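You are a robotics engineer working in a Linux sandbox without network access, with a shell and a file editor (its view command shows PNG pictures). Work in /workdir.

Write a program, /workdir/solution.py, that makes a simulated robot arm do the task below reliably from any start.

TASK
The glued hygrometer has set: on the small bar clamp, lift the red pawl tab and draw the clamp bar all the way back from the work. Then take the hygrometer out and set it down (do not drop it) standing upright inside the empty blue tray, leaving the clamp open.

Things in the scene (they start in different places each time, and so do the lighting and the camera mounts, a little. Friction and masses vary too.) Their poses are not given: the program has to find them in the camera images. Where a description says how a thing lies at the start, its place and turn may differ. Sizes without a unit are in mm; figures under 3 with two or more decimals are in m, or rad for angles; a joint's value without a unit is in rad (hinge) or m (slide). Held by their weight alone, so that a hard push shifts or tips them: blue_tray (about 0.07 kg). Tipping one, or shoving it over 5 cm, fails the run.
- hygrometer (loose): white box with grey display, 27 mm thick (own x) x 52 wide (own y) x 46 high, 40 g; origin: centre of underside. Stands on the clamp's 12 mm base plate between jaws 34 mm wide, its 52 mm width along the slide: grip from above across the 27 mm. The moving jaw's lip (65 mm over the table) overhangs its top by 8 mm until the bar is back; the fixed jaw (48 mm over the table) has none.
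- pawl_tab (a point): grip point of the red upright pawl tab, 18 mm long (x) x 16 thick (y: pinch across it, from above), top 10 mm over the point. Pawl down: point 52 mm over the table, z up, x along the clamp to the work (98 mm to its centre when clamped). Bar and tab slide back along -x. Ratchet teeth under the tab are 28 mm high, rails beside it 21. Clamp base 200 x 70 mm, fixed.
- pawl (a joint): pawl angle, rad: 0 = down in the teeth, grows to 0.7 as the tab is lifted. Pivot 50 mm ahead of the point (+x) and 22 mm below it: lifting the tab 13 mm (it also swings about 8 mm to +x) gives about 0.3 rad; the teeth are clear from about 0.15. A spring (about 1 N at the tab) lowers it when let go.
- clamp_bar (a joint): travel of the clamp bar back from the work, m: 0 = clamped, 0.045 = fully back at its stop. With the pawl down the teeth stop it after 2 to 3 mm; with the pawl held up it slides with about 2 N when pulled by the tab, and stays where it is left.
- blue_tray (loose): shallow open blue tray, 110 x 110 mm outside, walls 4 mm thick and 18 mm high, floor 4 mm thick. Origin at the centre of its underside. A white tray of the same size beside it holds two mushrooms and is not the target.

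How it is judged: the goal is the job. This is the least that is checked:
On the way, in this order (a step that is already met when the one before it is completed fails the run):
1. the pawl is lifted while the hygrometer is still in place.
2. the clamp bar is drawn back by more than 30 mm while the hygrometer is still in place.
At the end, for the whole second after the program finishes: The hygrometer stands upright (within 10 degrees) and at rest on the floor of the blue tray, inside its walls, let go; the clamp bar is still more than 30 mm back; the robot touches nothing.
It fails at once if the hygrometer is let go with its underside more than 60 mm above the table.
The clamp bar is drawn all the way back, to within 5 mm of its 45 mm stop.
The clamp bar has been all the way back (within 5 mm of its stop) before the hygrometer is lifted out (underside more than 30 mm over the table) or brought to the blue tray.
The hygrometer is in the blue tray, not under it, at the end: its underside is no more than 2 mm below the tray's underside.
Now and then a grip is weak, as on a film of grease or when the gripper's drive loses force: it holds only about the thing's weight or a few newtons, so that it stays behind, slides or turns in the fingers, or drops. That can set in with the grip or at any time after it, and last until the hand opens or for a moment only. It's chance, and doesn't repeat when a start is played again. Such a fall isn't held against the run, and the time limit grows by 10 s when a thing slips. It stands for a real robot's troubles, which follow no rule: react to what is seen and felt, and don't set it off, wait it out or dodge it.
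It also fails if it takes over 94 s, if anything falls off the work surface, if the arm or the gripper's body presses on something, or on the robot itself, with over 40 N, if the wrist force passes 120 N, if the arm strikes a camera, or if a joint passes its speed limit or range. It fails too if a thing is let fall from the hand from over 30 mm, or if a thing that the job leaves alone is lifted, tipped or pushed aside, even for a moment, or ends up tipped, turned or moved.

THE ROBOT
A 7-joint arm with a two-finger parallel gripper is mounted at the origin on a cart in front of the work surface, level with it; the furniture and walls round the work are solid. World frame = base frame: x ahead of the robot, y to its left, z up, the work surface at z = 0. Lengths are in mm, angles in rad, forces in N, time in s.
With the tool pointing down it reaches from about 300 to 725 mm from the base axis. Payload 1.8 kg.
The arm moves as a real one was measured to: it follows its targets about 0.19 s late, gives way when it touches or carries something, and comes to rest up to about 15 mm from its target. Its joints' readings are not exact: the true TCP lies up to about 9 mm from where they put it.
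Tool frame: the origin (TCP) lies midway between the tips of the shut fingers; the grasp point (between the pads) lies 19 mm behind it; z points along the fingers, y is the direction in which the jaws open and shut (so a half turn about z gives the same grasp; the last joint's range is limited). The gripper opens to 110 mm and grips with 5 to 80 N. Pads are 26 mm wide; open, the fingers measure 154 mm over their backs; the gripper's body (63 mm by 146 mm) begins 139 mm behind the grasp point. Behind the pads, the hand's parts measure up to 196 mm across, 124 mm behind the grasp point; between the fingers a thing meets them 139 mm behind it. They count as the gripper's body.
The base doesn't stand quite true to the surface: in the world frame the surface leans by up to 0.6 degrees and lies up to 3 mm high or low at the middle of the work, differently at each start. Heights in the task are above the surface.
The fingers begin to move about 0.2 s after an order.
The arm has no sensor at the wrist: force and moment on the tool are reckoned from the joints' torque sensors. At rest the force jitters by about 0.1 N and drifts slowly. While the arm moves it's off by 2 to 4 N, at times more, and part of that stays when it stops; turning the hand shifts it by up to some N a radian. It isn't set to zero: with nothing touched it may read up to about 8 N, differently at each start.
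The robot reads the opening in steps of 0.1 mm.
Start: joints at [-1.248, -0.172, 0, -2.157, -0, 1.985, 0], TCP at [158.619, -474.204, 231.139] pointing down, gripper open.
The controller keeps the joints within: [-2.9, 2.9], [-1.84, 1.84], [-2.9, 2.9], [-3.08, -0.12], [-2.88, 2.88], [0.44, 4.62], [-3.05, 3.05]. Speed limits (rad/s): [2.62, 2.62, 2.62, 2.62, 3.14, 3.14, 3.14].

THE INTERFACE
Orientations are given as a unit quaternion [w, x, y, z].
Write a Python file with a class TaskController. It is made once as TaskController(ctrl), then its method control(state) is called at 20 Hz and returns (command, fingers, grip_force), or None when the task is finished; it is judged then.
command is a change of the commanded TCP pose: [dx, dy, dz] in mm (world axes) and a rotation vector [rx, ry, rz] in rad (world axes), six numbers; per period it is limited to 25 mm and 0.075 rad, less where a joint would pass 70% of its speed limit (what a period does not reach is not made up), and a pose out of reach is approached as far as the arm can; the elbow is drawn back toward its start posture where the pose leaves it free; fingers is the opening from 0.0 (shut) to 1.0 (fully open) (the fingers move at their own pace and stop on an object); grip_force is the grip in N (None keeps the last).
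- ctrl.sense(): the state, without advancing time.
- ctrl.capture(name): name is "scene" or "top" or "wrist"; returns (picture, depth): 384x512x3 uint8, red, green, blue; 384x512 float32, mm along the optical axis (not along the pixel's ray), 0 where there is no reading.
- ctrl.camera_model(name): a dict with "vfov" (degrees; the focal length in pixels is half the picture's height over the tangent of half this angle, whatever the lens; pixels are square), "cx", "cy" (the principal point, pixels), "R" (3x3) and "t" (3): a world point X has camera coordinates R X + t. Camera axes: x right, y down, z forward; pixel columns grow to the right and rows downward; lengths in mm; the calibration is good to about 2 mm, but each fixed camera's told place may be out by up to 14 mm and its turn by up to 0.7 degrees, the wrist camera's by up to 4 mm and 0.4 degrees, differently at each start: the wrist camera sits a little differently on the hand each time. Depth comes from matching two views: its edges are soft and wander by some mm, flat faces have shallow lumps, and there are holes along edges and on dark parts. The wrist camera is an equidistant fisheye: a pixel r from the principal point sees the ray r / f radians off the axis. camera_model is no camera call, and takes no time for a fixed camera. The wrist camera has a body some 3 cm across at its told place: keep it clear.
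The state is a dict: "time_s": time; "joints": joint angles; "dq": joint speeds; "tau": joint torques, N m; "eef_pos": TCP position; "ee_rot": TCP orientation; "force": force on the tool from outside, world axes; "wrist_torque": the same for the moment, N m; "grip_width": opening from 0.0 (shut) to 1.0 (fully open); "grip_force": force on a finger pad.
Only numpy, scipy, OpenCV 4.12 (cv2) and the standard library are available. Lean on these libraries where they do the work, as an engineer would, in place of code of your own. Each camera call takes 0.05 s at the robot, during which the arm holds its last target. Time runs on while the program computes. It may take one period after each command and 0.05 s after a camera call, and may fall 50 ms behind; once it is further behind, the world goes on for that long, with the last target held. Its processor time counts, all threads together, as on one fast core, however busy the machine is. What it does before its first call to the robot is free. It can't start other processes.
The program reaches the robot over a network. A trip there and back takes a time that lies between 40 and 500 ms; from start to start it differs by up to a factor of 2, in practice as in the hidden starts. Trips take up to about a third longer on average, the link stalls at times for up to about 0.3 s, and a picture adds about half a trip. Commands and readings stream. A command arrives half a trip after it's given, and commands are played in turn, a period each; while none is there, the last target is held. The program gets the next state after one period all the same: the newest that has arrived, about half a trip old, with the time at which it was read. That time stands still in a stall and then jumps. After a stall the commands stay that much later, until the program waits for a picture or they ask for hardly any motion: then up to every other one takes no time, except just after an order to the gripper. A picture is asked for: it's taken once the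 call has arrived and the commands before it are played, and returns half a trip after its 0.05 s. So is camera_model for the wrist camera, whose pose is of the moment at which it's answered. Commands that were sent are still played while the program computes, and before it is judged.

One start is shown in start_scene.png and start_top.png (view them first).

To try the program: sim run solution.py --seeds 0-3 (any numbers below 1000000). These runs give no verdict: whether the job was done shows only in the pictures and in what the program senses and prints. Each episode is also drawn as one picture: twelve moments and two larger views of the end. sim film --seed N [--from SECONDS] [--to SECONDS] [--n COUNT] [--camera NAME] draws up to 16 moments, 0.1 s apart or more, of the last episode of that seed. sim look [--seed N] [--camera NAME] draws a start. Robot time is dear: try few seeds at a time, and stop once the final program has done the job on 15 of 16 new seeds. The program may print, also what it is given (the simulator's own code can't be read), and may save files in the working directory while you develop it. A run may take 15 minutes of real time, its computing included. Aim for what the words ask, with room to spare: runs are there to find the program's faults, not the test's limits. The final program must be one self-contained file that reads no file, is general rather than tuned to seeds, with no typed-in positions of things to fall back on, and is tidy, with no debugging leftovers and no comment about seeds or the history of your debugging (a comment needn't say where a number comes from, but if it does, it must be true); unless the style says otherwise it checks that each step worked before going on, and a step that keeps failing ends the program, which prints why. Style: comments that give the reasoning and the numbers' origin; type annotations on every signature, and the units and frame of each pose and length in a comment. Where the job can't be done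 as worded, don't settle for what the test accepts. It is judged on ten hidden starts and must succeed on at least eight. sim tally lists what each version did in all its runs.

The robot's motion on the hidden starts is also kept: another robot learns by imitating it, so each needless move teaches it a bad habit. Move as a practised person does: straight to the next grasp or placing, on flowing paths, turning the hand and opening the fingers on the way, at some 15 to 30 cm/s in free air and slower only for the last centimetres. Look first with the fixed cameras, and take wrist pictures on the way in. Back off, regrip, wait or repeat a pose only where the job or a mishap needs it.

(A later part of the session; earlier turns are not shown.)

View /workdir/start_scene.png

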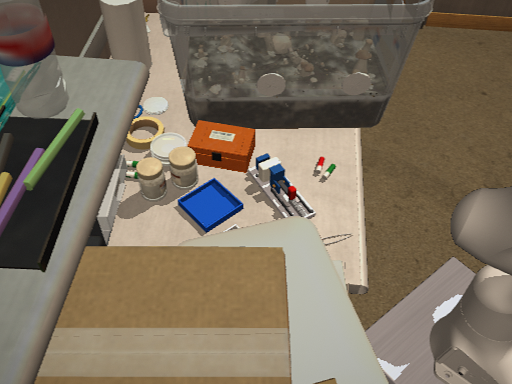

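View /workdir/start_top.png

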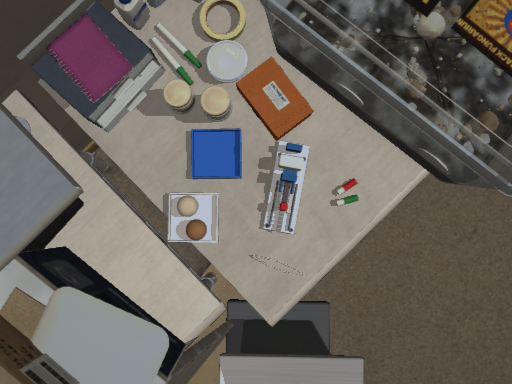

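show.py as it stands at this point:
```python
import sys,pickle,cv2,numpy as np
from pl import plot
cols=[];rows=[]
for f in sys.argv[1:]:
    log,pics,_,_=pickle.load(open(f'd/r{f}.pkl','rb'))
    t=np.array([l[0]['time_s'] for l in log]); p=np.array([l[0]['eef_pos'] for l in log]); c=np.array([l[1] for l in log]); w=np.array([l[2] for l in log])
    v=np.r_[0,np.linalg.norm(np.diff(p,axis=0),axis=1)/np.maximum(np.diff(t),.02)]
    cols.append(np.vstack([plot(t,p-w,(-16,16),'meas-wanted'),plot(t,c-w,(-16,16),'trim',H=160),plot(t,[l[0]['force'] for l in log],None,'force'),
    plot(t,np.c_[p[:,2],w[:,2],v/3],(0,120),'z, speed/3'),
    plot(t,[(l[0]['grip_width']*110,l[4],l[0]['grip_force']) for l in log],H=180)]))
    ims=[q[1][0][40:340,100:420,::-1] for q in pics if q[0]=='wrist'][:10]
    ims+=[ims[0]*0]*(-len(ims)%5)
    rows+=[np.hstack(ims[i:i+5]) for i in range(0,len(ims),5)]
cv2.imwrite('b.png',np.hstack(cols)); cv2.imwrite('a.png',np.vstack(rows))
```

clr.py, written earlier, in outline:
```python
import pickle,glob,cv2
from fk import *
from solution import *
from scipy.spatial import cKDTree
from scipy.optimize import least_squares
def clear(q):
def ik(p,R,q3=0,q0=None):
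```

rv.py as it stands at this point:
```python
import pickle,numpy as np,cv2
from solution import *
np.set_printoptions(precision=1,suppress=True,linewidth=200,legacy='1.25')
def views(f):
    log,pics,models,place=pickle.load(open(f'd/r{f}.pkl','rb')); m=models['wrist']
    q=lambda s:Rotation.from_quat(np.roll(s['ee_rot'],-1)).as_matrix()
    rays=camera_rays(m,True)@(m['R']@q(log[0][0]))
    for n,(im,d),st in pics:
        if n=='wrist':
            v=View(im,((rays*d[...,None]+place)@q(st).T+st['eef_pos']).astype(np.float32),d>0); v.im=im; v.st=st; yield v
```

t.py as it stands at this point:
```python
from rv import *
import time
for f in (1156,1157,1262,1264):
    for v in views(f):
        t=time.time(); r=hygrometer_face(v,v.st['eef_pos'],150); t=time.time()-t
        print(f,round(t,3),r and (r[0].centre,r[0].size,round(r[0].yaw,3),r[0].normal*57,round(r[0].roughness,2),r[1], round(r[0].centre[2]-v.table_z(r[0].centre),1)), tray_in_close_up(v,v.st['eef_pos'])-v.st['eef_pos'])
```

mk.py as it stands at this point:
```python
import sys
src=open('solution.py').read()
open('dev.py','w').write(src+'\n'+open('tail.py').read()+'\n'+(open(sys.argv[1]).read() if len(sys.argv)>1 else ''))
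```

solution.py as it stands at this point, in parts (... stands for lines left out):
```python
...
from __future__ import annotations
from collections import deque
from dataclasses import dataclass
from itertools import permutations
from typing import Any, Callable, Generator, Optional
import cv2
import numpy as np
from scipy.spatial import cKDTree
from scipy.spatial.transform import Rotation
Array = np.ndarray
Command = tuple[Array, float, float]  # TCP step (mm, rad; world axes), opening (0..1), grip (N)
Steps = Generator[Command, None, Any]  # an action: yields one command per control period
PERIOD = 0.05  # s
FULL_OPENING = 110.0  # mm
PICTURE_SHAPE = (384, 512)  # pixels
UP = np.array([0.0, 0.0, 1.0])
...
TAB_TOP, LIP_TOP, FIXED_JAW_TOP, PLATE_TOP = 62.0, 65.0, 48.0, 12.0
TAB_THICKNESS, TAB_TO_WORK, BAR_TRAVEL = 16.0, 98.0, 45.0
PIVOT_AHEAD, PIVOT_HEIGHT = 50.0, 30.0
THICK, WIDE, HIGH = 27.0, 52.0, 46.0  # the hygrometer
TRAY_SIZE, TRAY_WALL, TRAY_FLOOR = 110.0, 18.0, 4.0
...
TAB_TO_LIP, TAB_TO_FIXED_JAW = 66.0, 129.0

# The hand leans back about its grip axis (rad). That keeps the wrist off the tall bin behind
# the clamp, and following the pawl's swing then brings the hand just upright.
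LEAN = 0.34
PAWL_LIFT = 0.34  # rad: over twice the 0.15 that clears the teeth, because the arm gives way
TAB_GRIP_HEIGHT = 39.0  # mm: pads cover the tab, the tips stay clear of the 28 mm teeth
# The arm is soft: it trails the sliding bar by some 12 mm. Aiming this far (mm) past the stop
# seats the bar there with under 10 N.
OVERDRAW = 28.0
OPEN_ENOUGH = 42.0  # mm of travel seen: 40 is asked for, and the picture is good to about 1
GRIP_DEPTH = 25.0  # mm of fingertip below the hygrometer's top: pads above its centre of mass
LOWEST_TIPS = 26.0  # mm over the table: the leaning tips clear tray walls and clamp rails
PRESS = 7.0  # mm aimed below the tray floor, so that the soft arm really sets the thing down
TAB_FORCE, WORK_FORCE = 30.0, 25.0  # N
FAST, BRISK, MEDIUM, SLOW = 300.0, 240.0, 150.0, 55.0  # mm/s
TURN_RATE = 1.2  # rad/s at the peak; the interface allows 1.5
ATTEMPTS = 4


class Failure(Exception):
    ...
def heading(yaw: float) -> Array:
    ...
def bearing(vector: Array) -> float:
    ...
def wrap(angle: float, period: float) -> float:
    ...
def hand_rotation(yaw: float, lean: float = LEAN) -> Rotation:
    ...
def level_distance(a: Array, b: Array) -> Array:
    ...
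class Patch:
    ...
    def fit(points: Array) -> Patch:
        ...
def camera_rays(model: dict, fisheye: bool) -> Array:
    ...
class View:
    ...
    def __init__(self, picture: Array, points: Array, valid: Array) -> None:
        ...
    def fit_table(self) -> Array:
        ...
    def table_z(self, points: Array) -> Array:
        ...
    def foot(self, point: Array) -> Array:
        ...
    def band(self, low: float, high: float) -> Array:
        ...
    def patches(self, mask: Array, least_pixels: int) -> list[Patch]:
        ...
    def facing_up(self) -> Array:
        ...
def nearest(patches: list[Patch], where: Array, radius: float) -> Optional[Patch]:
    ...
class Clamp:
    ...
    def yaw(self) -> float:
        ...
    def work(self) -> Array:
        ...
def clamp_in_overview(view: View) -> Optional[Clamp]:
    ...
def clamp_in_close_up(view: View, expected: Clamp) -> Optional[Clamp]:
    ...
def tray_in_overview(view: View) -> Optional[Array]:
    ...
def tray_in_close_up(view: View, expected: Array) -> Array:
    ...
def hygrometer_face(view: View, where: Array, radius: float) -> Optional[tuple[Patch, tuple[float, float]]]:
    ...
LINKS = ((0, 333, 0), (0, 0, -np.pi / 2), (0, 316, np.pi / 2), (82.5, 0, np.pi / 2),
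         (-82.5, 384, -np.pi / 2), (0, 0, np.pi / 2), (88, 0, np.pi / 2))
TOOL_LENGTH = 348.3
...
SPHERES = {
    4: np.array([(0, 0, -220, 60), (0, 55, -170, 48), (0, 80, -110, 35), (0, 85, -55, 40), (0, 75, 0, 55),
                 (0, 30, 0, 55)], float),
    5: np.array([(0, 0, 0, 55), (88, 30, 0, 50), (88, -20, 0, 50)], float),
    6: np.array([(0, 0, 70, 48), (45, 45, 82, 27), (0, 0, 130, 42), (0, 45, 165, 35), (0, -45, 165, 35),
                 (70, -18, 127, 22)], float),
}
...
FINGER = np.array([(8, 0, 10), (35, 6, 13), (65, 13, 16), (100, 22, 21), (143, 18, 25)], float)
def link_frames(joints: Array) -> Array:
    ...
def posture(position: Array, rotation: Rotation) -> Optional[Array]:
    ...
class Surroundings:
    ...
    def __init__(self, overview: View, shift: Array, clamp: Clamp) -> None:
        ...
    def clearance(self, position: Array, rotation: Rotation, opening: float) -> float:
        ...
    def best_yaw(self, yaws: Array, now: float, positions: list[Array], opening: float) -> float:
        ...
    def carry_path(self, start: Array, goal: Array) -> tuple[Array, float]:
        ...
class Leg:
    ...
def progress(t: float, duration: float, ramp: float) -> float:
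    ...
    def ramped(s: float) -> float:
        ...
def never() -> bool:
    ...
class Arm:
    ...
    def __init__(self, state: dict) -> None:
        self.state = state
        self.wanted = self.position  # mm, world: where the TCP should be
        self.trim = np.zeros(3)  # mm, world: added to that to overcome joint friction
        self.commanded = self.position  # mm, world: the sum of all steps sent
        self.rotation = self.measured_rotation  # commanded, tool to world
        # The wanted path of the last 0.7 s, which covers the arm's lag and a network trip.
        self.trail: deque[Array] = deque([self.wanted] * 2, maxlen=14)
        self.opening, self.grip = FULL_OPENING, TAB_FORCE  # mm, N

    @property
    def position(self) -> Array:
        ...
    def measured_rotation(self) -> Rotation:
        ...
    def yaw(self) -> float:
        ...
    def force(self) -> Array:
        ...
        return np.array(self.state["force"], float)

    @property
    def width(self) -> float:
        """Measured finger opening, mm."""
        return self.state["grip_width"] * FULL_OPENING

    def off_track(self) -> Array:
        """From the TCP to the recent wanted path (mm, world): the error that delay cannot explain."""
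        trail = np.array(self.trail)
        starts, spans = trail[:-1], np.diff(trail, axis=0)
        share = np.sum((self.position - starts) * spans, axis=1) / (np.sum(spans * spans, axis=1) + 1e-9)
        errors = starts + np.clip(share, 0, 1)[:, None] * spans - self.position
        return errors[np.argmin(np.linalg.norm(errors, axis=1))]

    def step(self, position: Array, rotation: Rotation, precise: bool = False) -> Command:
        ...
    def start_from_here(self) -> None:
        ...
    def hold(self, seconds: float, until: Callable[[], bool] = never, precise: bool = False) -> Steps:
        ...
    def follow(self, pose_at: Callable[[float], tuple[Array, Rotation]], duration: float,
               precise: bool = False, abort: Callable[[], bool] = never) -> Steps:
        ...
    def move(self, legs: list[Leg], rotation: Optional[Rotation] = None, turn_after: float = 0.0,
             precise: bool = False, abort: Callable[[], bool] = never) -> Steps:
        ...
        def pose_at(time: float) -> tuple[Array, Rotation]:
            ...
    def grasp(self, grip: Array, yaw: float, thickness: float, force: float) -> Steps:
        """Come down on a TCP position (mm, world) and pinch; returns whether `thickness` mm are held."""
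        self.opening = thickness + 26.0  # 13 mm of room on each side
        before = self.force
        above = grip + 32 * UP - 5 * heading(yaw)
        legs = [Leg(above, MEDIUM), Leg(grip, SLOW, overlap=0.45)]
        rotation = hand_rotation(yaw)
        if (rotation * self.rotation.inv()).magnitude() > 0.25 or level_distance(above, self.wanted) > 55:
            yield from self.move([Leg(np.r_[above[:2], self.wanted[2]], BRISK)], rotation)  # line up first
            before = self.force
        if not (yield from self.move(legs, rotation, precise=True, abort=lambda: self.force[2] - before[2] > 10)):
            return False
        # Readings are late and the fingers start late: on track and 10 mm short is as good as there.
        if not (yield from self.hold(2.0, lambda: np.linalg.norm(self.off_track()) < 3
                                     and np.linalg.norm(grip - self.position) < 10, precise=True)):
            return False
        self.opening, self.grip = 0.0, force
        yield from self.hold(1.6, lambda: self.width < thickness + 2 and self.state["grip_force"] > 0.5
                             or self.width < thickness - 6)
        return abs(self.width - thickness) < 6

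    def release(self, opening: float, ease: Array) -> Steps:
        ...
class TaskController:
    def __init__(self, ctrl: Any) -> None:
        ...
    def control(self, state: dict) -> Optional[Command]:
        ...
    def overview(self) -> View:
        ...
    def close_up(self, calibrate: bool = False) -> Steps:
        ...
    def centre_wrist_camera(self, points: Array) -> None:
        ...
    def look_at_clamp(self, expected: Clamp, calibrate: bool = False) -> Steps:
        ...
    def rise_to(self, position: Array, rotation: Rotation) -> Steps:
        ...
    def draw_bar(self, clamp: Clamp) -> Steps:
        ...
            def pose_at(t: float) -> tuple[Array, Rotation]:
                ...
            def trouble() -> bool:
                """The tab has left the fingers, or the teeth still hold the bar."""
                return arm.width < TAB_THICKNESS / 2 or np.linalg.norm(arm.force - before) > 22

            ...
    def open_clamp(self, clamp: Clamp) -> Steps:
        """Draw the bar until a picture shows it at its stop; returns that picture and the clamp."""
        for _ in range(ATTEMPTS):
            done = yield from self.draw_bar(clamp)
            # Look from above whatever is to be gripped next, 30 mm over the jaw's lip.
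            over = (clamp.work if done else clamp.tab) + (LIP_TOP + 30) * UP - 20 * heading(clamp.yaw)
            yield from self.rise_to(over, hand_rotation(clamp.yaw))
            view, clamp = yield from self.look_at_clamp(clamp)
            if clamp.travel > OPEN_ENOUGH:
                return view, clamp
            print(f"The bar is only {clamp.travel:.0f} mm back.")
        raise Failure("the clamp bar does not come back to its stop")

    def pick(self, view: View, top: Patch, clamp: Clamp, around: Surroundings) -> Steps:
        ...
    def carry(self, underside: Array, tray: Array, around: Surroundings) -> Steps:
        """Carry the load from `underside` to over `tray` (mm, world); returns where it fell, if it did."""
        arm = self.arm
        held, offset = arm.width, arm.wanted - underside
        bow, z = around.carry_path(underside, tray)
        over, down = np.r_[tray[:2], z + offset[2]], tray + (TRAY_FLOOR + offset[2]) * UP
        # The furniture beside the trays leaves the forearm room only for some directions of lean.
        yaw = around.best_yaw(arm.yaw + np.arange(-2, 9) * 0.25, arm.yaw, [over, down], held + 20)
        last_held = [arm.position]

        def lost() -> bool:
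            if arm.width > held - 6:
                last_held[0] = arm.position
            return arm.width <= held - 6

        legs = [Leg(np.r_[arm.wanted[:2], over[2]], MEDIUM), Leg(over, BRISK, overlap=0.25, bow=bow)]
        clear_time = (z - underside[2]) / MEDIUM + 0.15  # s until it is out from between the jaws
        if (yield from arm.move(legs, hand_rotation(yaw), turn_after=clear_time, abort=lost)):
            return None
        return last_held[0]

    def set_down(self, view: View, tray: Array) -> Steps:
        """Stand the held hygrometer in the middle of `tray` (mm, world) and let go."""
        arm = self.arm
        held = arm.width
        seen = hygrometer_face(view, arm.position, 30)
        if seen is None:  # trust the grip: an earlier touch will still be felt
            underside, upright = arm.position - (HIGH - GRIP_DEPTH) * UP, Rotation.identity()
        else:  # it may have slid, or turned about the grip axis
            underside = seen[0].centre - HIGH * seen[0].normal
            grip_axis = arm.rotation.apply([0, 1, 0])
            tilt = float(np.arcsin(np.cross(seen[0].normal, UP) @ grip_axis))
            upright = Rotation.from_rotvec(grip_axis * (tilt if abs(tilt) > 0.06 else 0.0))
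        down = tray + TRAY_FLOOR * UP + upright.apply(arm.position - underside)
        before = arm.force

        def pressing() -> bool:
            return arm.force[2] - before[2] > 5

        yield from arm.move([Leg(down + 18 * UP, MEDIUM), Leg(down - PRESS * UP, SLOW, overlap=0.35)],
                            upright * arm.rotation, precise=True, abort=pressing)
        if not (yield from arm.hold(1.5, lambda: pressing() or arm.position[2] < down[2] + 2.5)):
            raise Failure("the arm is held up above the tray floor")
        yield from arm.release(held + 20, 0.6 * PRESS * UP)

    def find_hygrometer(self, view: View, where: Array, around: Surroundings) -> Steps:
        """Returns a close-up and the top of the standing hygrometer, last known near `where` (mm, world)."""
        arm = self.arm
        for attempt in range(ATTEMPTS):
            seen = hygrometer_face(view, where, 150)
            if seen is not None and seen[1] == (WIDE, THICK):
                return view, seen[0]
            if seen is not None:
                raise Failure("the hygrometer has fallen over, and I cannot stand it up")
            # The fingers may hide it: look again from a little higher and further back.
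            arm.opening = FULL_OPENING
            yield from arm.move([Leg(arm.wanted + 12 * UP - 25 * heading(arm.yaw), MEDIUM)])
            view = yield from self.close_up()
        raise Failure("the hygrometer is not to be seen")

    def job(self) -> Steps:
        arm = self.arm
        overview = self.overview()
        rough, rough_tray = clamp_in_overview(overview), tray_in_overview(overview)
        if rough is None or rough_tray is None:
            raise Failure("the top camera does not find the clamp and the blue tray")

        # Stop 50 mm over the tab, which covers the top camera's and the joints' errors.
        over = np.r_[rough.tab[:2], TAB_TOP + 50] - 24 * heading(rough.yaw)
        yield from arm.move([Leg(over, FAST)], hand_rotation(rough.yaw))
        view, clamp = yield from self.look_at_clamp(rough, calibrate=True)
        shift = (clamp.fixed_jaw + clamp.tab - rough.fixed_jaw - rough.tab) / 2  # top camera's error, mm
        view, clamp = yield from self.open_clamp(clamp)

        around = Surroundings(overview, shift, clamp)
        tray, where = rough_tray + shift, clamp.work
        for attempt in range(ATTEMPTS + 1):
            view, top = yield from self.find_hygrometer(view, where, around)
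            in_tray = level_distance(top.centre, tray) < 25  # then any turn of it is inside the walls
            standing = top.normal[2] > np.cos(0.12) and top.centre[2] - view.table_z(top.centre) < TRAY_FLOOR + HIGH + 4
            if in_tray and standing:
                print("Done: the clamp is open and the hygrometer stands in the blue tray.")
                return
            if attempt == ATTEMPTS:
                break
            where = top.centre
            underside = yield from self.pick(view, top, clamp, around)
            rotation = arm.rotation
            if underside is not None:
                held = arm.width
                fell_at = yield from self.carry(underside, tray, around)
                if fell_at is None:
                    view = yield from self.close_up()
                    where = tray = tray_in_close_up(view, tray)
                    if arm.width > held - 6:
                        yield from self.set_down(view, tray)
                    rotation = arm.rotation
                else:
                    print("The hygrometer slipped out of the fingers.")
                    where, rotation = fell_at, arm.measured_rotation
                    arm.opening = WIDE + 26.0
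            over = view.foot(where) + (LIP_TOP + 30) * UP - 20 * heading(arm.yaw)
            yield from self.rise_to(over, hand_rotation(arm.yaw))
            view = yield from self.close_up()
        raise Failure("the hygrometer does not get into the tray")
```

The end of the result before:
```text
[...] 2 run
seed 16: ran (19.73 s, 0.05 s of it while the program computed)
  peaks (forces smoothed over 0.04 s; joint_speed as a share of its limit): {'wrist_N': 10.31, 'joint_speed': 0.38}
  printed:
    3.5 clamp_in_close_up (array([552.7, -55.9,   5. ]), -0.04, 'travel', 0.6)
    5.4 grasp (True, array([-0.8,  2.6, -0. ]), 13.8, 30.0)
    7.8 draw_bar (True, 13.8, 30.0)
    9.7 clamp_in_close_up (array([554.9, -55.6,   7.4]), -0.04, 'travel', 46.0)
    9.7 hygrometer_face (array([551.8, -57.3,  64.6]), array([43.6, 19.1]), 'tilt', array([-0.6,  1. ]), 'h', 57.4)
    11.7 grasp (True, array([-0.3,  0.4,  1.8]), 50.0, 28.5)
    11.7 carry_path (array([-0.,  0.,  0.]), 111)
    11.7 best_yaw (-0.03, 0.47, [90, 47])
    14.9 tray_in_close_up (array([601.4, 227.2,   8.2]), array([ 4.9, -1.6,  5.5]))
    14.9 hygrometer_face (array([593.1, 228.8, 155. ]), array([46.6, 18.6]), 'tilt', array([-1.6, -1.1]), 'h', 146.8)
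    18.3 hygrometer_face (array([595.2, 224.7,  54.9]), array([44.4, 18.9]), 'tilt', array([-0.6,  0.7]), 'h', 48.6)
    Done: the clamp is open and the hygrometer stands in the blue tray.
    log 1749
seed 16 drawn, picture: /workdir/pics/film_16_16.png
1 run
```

```bash
cd /workdir; python3 show.py 1714 1749; cat > chk.py <<'E'
import sys
from clr import *
for f in sys.argv[1:]:
    log=pickle.load(open(f'd/r{f}.pkl','rb'))[0]
    c=[(clear(l[0]['joints'])[:3],round(l[0]['time_s'],1)) for l in log[30::3]]
    print(f,'min clearance',min(c),'early',min(x for x in c if x[1]<13),'j7',np.ptp([l[0]['joints'][6] for l in log]).round(2))
E
python3 chk.py 1714 1715 1749
```

View /workdir/a.png

View /workdir/b.png

View /workdir/pics/film_15_2.png

```text
Traceback (most recent call last):
  File "/workdir/chk.py", line 2, in <module>
    from clr import *
  File "/workdir/clr.py", line 11, in <module>
    (im,d),m=o[n]; P=(camera_rays(m,d.shape,False)*d[...,None]-m['t'])@m['R']
                      ~~~~~~~~~~~^^^^^^^^^^^^^^^^^
TypeError: camera_rays() takes 2 positional arguments but 3 were given
```

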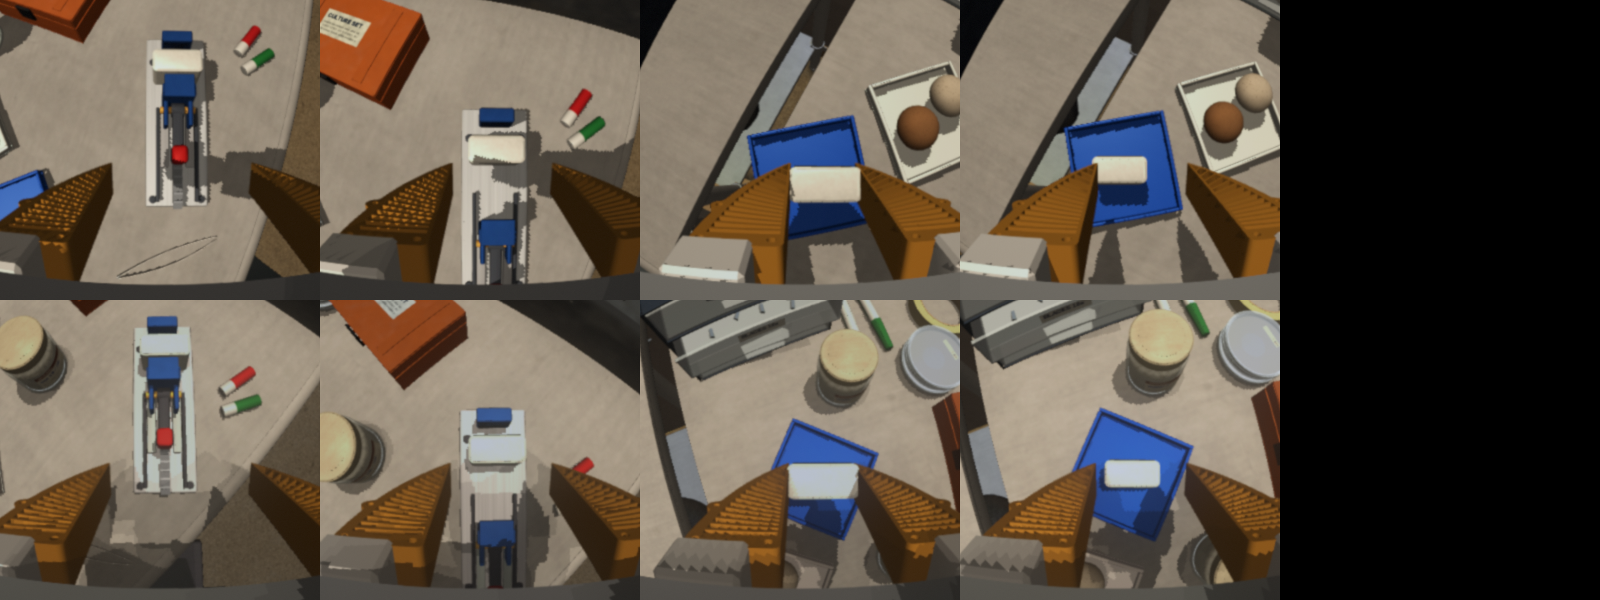

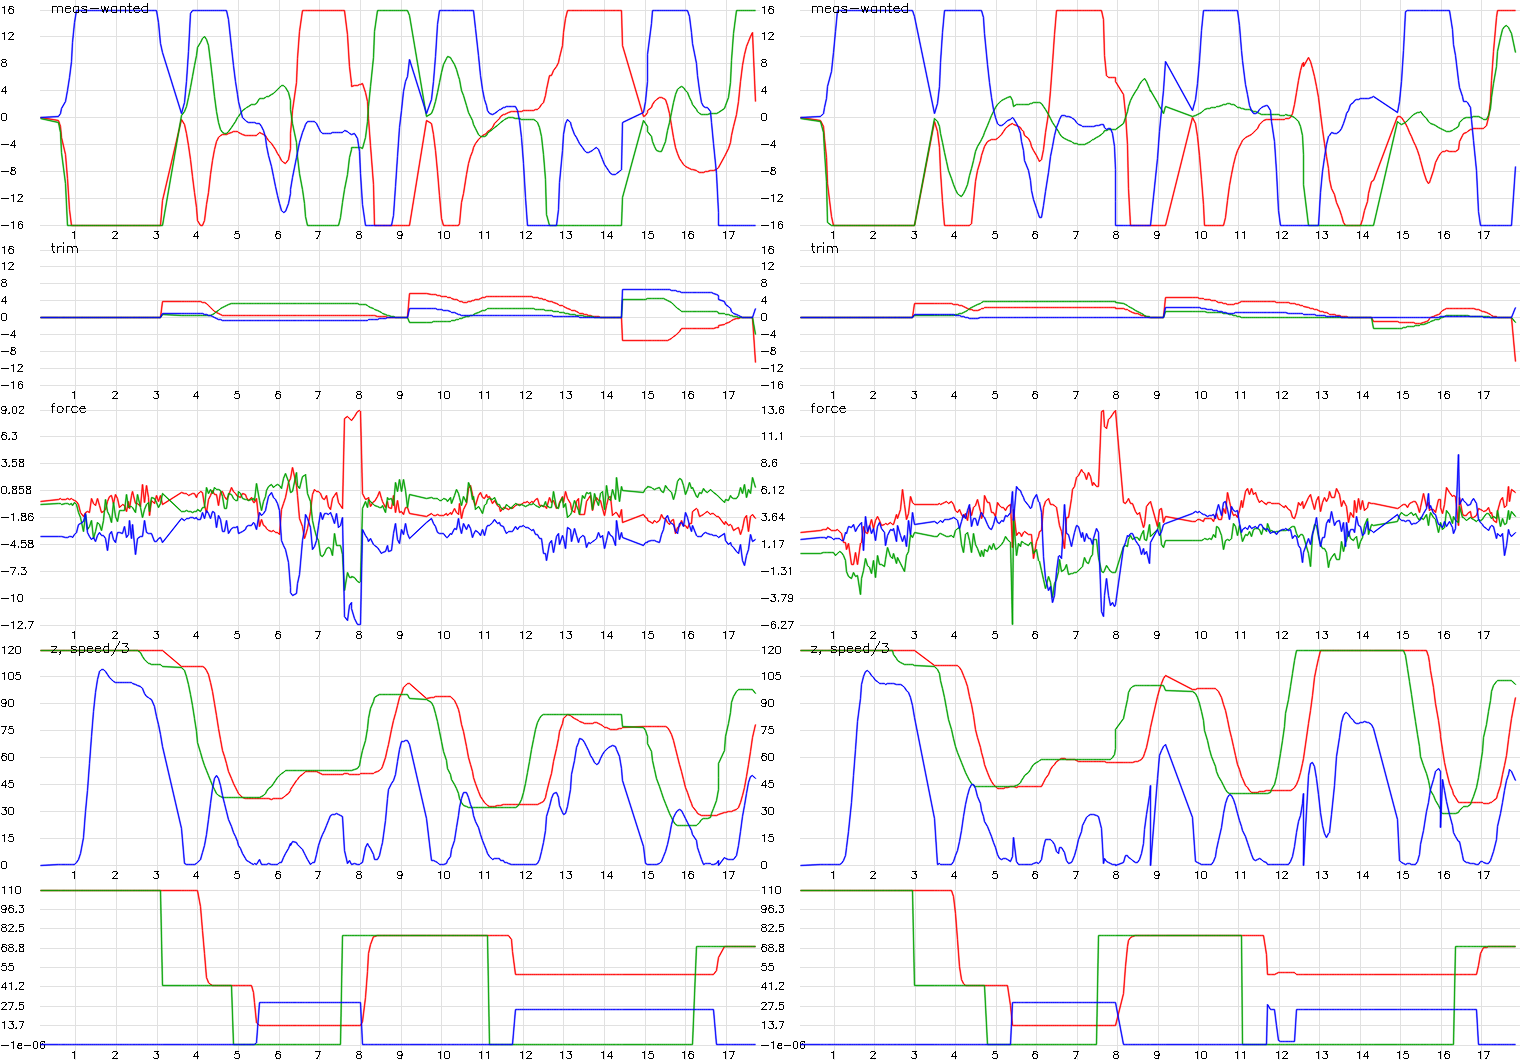

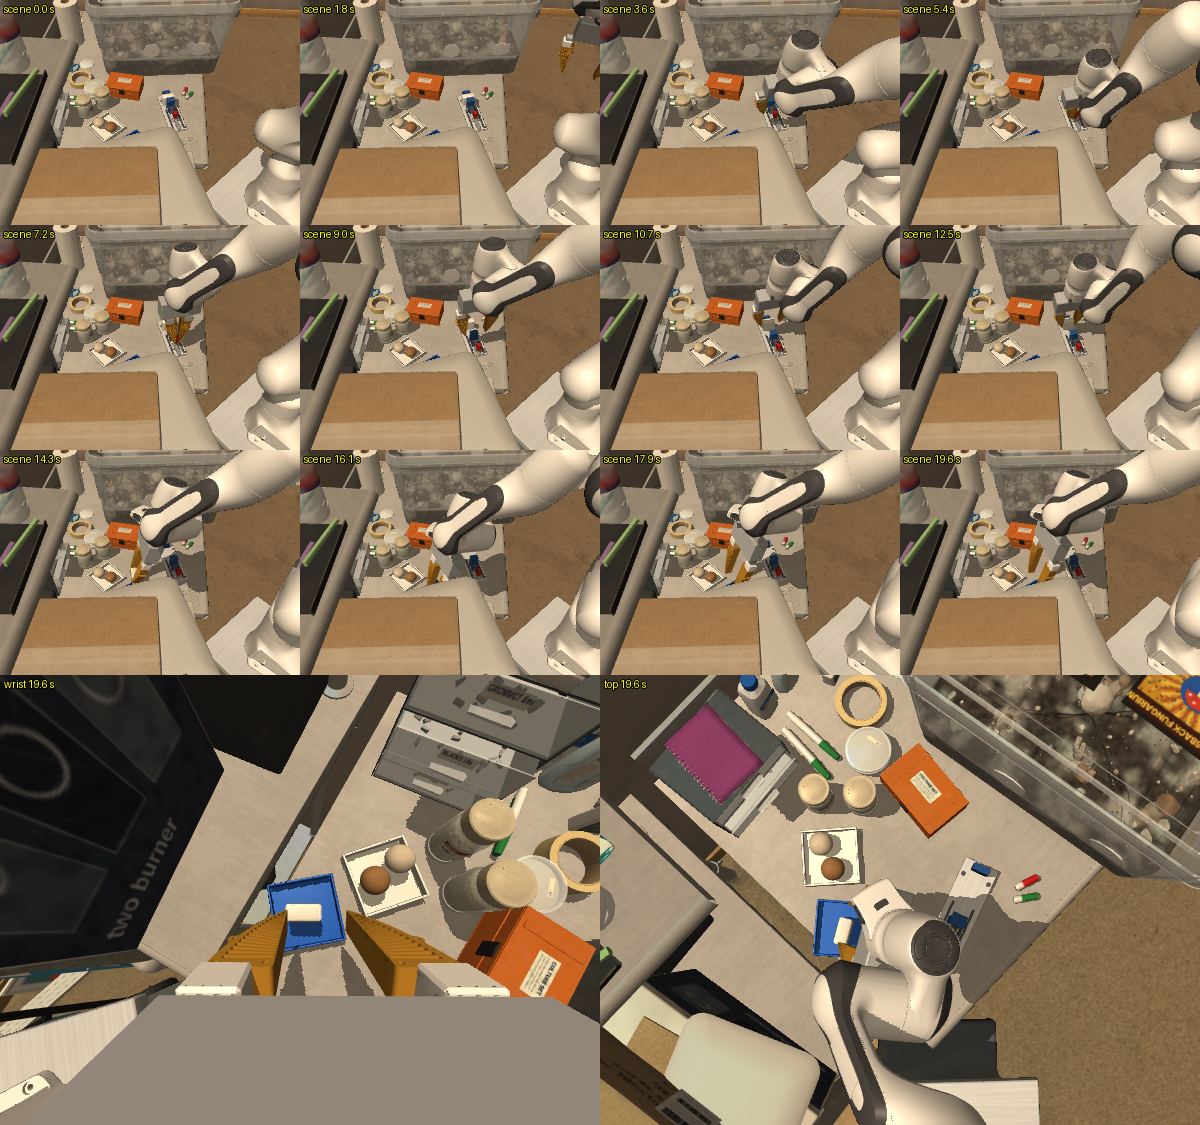

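```bash
cd /workdir; sed -i 's/camera_rays(m,d.shape,False)/camera_rays(m,False)/' clr.py; python3 - <<'E'
s=open('solution.py').read()
def rep(a,b):
    global s
    assert s.count(a)==1,a
    s=s.replace(a,b)
rep("# seats the bar there with under 10 N.\nOVERDRAW = 28.0","# seats the bar there with about 10 N.\nOVERDRAW = 25.0")
rep("PRESS = 7.0  # mm aimed below the tray floor, so that the soft arm really sets the thing down",
    "PRESS = 11.0  # mm aimed below the tray floor: friction can hold the arm up by 6")
rep("overlap=0.25, bow=bow","overlap=0.4, bow=bow")
rep('''over `tray` (mm, world); returns where it fell, if it did."""''','''over `tray` (mm, world).

        Returns None, or, if it fell, the last TCP position (mm, world) and yaw at which it was held.
        """''')
rep('''        last_held = [arm.position]

        def lost() -> bool:
            if arm.width > held - 6:
                last_held[0] = arm.position
            return arm.width <= held - 6
''','''        last_held = arm.position, arm.yaw

        def lost() -> bool:
            nonlocal last_held
            if arm.holding:
                last_held = arm.position, bearing(arm.measured_rotation.apply([1, 0, 0]))
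            return not arm.holding
''')
rep("        return last_held[0]\n","        return last_held\n")
rep("held, offset = arm.width, arm.wanted - underside","offset = arm.wanted - underside")
rep("[over, down], held + 20)","[over, down], arm.width + 20)")
rep("""        self.opening, self.grip = FULL_OPENING, TAB_FORCE  # mm, N
""","""        self.opening, self.grip = FULL_OPENING, TAB_FORCE  # mm, N
        self.thickness = 0.0  # mm: of the thing last gripped
""")
rep('''    def off_track(self)''','''    @property
    def holding(self) -> bool:
        """Whether the fingers stand at the gripped thing's thickness (the pads yield by 2 mm)."""
        return abs(self.width - self.thickness) < 7

    def off_track(self)''')
rep("        self.opening = thickness + 26.0  # 13 mm of room on each side\n","        self.thickness, self.opening = thickness, thickness + FINGER_ROOM\n")
rep("""        yield from self.hold(1.6, lambda: self.width < thickness + 2 and self.state["grip_force"] > 0.5
                             or self.width < thickness - 6)
        return abs(self.width - thickness) < 6
""","""        yield from self.hold(1.6, lambda: self.width < thickness + 2 and self.state["grip_force"] > 0.5
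                             or self.width < thickness - 7)
        return self.holding
""")
s=s.replace("+ 26.0","+ FINGER_ROOM")
rep("TAB_FORCE, WORK_FORCE =","FINGER_ROOM = 26.0  # mm that the fingers open beyond a thing's thickness\nTAB_FORCE, WORK_FORCE =")
rep("return arm.width < TAB_THICKNESS / 2 or np","return not arm.holding or np")
rep("""        held = arm.width
        seen = hygrometer_face(view, arm.position, 30)""","""        seen = hygrometer_face(view, arm.position, 30)""")
rep("""        yield from arm.move([Leg(down + 18 * UP, MEDIUM), Leg(down - PRESS * UP, SLOW, overlap=0.35)],
                            upright * arm.rotation, precise=True, abort=pressing)
""","""        aim = down - (PRESS + max(arm.trim[2], 0.0)) * UP  # any sag so far will not last on the way down
        yield from arm.move([Leg(down + 16 * UP, MEDIUM), Leg(aim, 0.8 * SLOW, overlap=0.35)],
                            upright * arm.rotation, precise=True, abort=pressing)
""")
rep("arm.release(held + 20, 0.6 * PRESS * UP)","arm.release(arm.thickness + 18, 0.5 * PRESS * UP)")
rep("where: Array, around: Surroundings) -> Steps:\n        \"\"\"Returns a close-up and the top","where: Array) -> Steps:\n        \"\"\"Returns a close-up and the top")
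a=s.index("        for attempt in range(ATTEMPTS):\n            seen = hygrometer_face"); b=s.index("    def job(")
s=s[:a]+'''        for attempt in range(3):
            if attempt:  # the fingers may hide some of it: look again from further back
                yield from arm.move([Leg(arm.wanted + 10 * UP - 25 * heading(arm.yaw), MEDIUM)])
                view = yield from self.close_up()
            seen = hygrometer_face(view, where, 150)
            if seen is not None and seen[1] == (WIDE, THICK):
                return view, seen[0]
        raise Failure("the hygrometer is not to be seen" if seen is None else
                      "the hygrometer has fallen over, and this program cannot stand it up")

    def transfer(self, view: View, top: Patch, clamp: Clamp, tray: Array, around: Surroundings) -> Steps:
        """One try at moving the hygrometer to `tray`; returns where it should be now (mm, world).

        Ends with the hand open, above and behind that place, ready for a picture.
        """
        arm = self.arm
        where, height = view.foot(top.centre), LOOK_HEIGHT
        underside = yield from self.pick(view, top, clamp, around)
        yaw = arm.yaw
        if underside is not None:
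            fell = yield from self.carry(underside, tray, around)
            if fell is None:
                view = yield from self.close_up()
                where, yaw = tray_in_close_up(view, tray), arm.yaw
            if fell is None and arm.holding:
                yield from self.set_down(view, where)
            else:
                print("The hygrometer slipped out of the fingers.")
                if fell is not None:
                    where, yaw = view.foot(fell[0]), fell[1]
                arm.opening = WIDE + FINGER_ROOM
                height = max(height, arm.wanted[2] - where[2] + 20)  # it may stand on what it was carried over
        yield from self.rise_to(where + height * UP - LOOK_BACK * heading(yaw), hand_rotation(yaw))
        return where

'''+s[b:]
a=s.index("        for attempt in range(ATTEMPTS + 1):")
s=s[:a]+'''        for tries_left in range(ATTEMPTS, -1, -1):
            view, top = yield from self.find_hygrometer(view, where)
            tray = tray_in_close_up(view, tray)
            # Level and this low, within the tray's outline, it can only be standing on the floor.
            if (level_distance(top.centre, tray) < TRAY_SIZE / 2 and top.normal[2] > np.cos(0.14)
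                    and top.centre[2] - tray[2] < TRAY_FLOOR + HIGH + 4):
                print("Done: the clamp is open and the hygrometer stands in the blue tray.")
                return
            if tries_left:
                where = yield from self.transfer(view, top, clamp, tray, around)
                view = yield from self.close_up()
        raise Failure("the hygrometer does not get into the tray")
'''
rep("""            # Look from above whatever is to be gripped next, 30 mm over the jaw's lip.
            over = (clamp.work if done else clamp.tab) + (LIP_TOP + 30) * UP - 20 * heading(clamp.yaw)
""","""            next_grip = clamp.work if done else clamp.tab
            over = next_grip + LOOK_HEIGHT * UP - LOOK_BACK * heading(clamp.yaw)
""")
rep("FINGER_ROOM = 26.0","""# Wrist pictures are taken with the fingertips 30 mm over the clamp's lip, and far enough (mm)
# behind a thing not to hide it.
LOOK_HEIGHT, LOOK_BACK = LIP_TOP + 30.0, 28.0
FINGER_ROOM = 26.0""")
rep("- 24 * heading(rough.yaw)","- LOOK_BACK * heading(rough.yaw)")
open('solution.py','w').write(s)
E
python3 chk.py 1714 1715 1749
cat > t.py <<'E'
from rv import *
for f in (1714,1715,1749):
    for v in list(views(f))[2:]:
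        m=v.blue&v.band(-3,9)&(level_distance(v.points,v.st['eef_pos'])<70); print(f,np.median(v.height[m]))
E
python3 t.py; python3 mk.py && sim run dev.py --seeds 10-15 | tee o.txt
```

```text
1714 min clearance ((43, 5, 4), 4.3) early ((43, 5, 4), 4.3) j7 2.47
1715 min clearance ((16, 7, 5), 13.5) early ((25, 7, 5), 12.3) j7 1.43
1749 min clearance ((65, 5, 3), 16.5) early ((83, 7, 5), 12.8) j7 0.41
1714 1.896660599327555
1714 2.3016554841517873
1715 2.189203118720729
1715 2.4862058183175186
1749 3.228408414863516
1749 3.2566271760693546
seed 10: ran (26.86 s)
  peaks (forces smoothed over 0.04 s; joint_speed as a share of its limit): {'wrist_N': 17.03, 'joint_speed': 0.29}
  printed:
    3.4 clamp_in_close_up (array([553. , -38.2,   0.3]), -0.07, 'travel', 0.3)
    6.2 grasp (True, array([ 0.8, -1.6,  0.1]), 14.2, 31.7)
    6.8 draw_bar (False, 13.9, 30.0)
    8.4 clamp_in_close_up (array([546.8, -40.1,   3.4]), -0.08, 'travel', -0.5)
    The bar is only -0 mm back.
    12.0 grasp (True, array([ 1.5,  4.8, -1.5]), 13.9, 30.1)
    12.6 draw_bar (False, 13.7, 30.0)
    14.1 clamp_in_close_up (array([547.3, -39.8,   3.6]), -0.07, 'travel', 0.6)
    The bar is only 1 mm back.
    17.7 grasp (True, array([ 0.9,  0.1, -1.7]), 14.0, 29.4)
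    18.3 draw_bar (False, 13.7, 30.0)
    19.8 clamp_in_close_up (array([549.3, -39.6,   3.3]), -0.08, 'travel', 0.8)
    The bar is only 1 mm back.
    23.4 grasp (True, array([ 1.1,  3.7, -1.8]), 14.0, 30.0)
    24.0 draw_bar (False, 13.8, 30.0)
    25.4 clamp_in_close_up (array([549.6, -39.7,   3.3]), -0.08, 'travel', 0.2)
    The bar is only 0 mm back.
    Stopped: the clamp bar does not come back to its stop
    log 1848
seed 11: ran (21.22 s, 0.05 s of it while the program computed)
  peaks (forces smoothed over 0.04 s; joint_speed as a share of its limit): {'wrist_N': 13.72, 'joint_speed': 0.31}
  printed:
    4.1 clamp_in_close_up (array([517.3, -79.5,  -0.9]), -0.7, 'travel', 0.2)
    6.4 grasp (True, array([-1.9,  2.7, -3. ]), 13.9, 30.0)
    8.9 draw_bar (True, 13.8, 30.0)
    10.9 clamp_in_close_up (array([519.6, -81.3,   1.3]), -0.7, 'travel', 46.2)
    10.9 hygrometer_face (array([518.5, -78.2,  57.9]), array([42.8, 19.3]), 'tilt', array([-0.6,  1.1]), 'h', 57.5)
    10.9 tray_in_close_up (array([610.2, 238.3,  -5.7]), array([ 0. ,  0. , -3.6]))
    13.2 grasp (True, array([ 0.6, -1.1, -0.3]), 50.1, 25.0)
    13.2 carry_path (array([-0.,  0.,  0.]), 67)
    13.2 best_yaw (-0.71, 0.04, [55, 38])
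    16.2 tray_in_close_up (array([612.8, 233.6,  -0.7]), array([ 2.5, -4.7,  5. ]))
    16.2 hygrometer_face (array([603.8, 237.1, 112.7]), array([46.5, 18.4]), 'tilt', array([-2., -1.]), 'h', 113.6)
    19.7 hygrometer_face (array([607.8, 229.9,  48.3]), array([44. , 18.8]), 'tilt', array([-0.6,  0.8]), 'h', 49.4)
    19.7 tray_in_close_up (array([604.3, 232.9,  -1.2]), array([-5.9, -5.5,  4.5]))
    Done: the clamp is open and the hygrometer stands in the blue tray.
    log 1851
seed 12: ran (19.63 s, 0.05 s of it while the program computed)
  peaks (forces smoothed over 0.04 s; joint_speed as a share of its limit): {'wrist_N': 13.8, 'joint_speed': 0.36}
  printed:
    3.7 clamp_in_close_up (array([527.4, -19.3,   7.2]), 0.03, 'travel', -0.2)
    5.8 grasp (True, array([-0.5,  0.8, -1.3]), 13.9, 30.3)
    8.3 draw_bar (True, 13.8, 30.0)
    10.1 clamp_in_close_up (array([530.8, -20.2,   9.7]), 0.03, 'travel', 44.6)
    10.1 hygrometer_face (array([528.7, -22. ,  66.2]), array([44.7, 19.5]), 'tilt', array([-1.3,  0.6]), 'h', 56.9)
    10.1 tray_in_close_up (array([611.9, 240. ,   7.8]), array([ 0. ,  0. , -1.4]))
    12.2 grasp (True, array([-0.9,  0.2,  1.3]), 50.0, 28.7)
    12.2 carry_path (array([-0.,  0.,  0.]), 73)
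    12.2 best_yaw (0.04, 0.04, [48, 36])
    14.8 tray_in_close_up (array([615.8, 239.1,   9.5]), array([ 3.9, -1. ,  1.7]))
    14.8 hygrometer_face (array([606.8, 241.9, 118.5]), array([46.2, 18.9]), 'tilt', array([-1.5, -0.6]), 'h', 109.2)
    18.2 hygrometer_face (array([612.9, 235.7,  58.5]), array([45.1, 20.5]), 'tilt', array([-1. ,  0.5]), 'h', 49.2)
    18.2 tray_in_close_up (array([607. , 240.8,   9.2]), array([-4.9,  0.7,  1.4]))
    Done: the clamp is open and the hygrometer stands in the blue tray.
    log 1850
seed 13: ran (20.02 s, 0.05 s of it while the program computed)
  peaks (forces smoothed over 0.04 s; joint_speed as a share of its limit): {'wrist_N': 9.72, 'joint_speed': 0.37}
  printed:
    4.0 clamp_in_close_up (array([600.6,  27.9,   7.8]), -0.13, 'travel', -0.2)
    6.0 grasp (True, array([1.1, 1.7, 0.7]), 13.8, 30.0)
    8.6 draw_bar (True, 13.8, 30.0)
    10.5 clamp_in_close_up (array([602.3,  26.8,   7.6]), -0.14, 'travel', 45.2)
    10.5 hygrometer_face (array([600. ,  28.4,  64.2]), array([44.9, 19. ]), 'tilt', array([-1. ,  0.6]), 'h', 57.1)
    10.5 tray_in_close_up (array([597.7, 235. ,   4.7]), array([ 0. ,  0. , -4.9]))
    12.7 grasp (True, array([0. , 1. , 2.3]), 49.8, 25.0)
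    12.7 carry_path (array([-0., -0.,  0.]), 79)
    12.7 best_yaw (-0.13, 0.37, [70, 41])
    15.2 tray_in_close_up (array([598.5, 235. ,   9. ]), array([0.8, 0. , 4.3]))
    15.2 hygrometer_face (array([593.7, 231.2, 124.1]), array([44.5, 19. ]), 'tilt', array([-2.5, -0.3]), 'h', 115.0)
    18.6 hygrometer_face (array([597.8, 234.7,  57.5]), array([44., 19.]), 'tilt', array([-0.6,  0.4]), 'h', 48.2)
    18.6 tray_in_close_up (array([596.9, 233.9,   9.2]), array([-0.7, -1.1,  4.6]))
    Done: the clamp is open and the hygrometer stands in the blue tray.
    log 1852
seed 14: ran (25.94 s)
  peaks (forces smoothed over 0.04 s; joint_speed as a share of its limit): {'wrist_N': 7.21, 'joint_speed': 0.36}
  printed:
    4.0 clamp_in_close_up (array([597.7,  -6.3,   7.6]), 0.22, 'travel', 0.8)
    6.2 grasp (True, array([-0.3,  1.6, -0.3]), 13.9, 30.0)
    8.8 draw_bar (True, 13.9, 30.0)
    10.8 clamp_in_close_up None
    12.1 clamp_in_close_up None
    13.4 clamp_in_close_up None
    14.8 clamp_in_close_up (array([595.9,  -4.3,   8.8]), 0.24, 'travel', 45.7)
    14.8 hygrometer_face (array([593. ,  -7.8,  65.6]), array([43.4, 19.3]), 'tilt', array([-0.8,  0.8]), 'h', 56.9)
    14.8 tray_in_close_up (array([604.5, 280. ,   5.3]), array([ 0. ,  0. , -1.6]))
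    18.2 grasp (True, array([ 3.7, -0.3, -0. ]), 50.0, 25.0)
    18.2 carry_path (array([-0.,  0.,  0.]), 81)
    18.2 best_yaw (0.22, 0.47, [58, 36])
    20.9 tray_in_close_up (array([608.6, 280.8,   7.8]), array([4.1, 0.8, 2.5]))
    20.9 hygrometer_face (array([600.2, 278.7, 126.2]), array([46.1, 17.9]), 'tilt', array([-2.3, -0.6]), 'h', 118.5)
    24.5 hygrometer_face (array([602.4, 278.1,  54.5]), array([44. , 17.8]), 'tilt', array([-1.1,  0.2]), 'h', 48.0)
    24.5 tray_in_close_up (array([603.2, 279.5,   6.5]), array([-1.3, -0.5,  1.1]))
    Done: the clamp is open and the hygrometer stands in the blue tray.
    log 1881
seed 15: ran (2.04 s)
  peaks (forces smoothed over 0.04 s; joint_speed as a share of its limit): {'wrist_N': 0.05, 'joint_speed': 0.0}
  printed:
    Stopped: the top camera does not find the clamp and the blue tray
    log 1884
seed 10 drawn, picture: /workdir/pics/film_22_10.png
seed 11 drawn, picture: /workdir/pics/film_22_11.png
seed 12 drawn, picture: /workdir/pics/film_22_12.png
seed 13 drawn, picture: /workdir/pics/film_22_13.png
seed 14 drawn, picture: /workdir/pics/film_22_14.png
6 run
```

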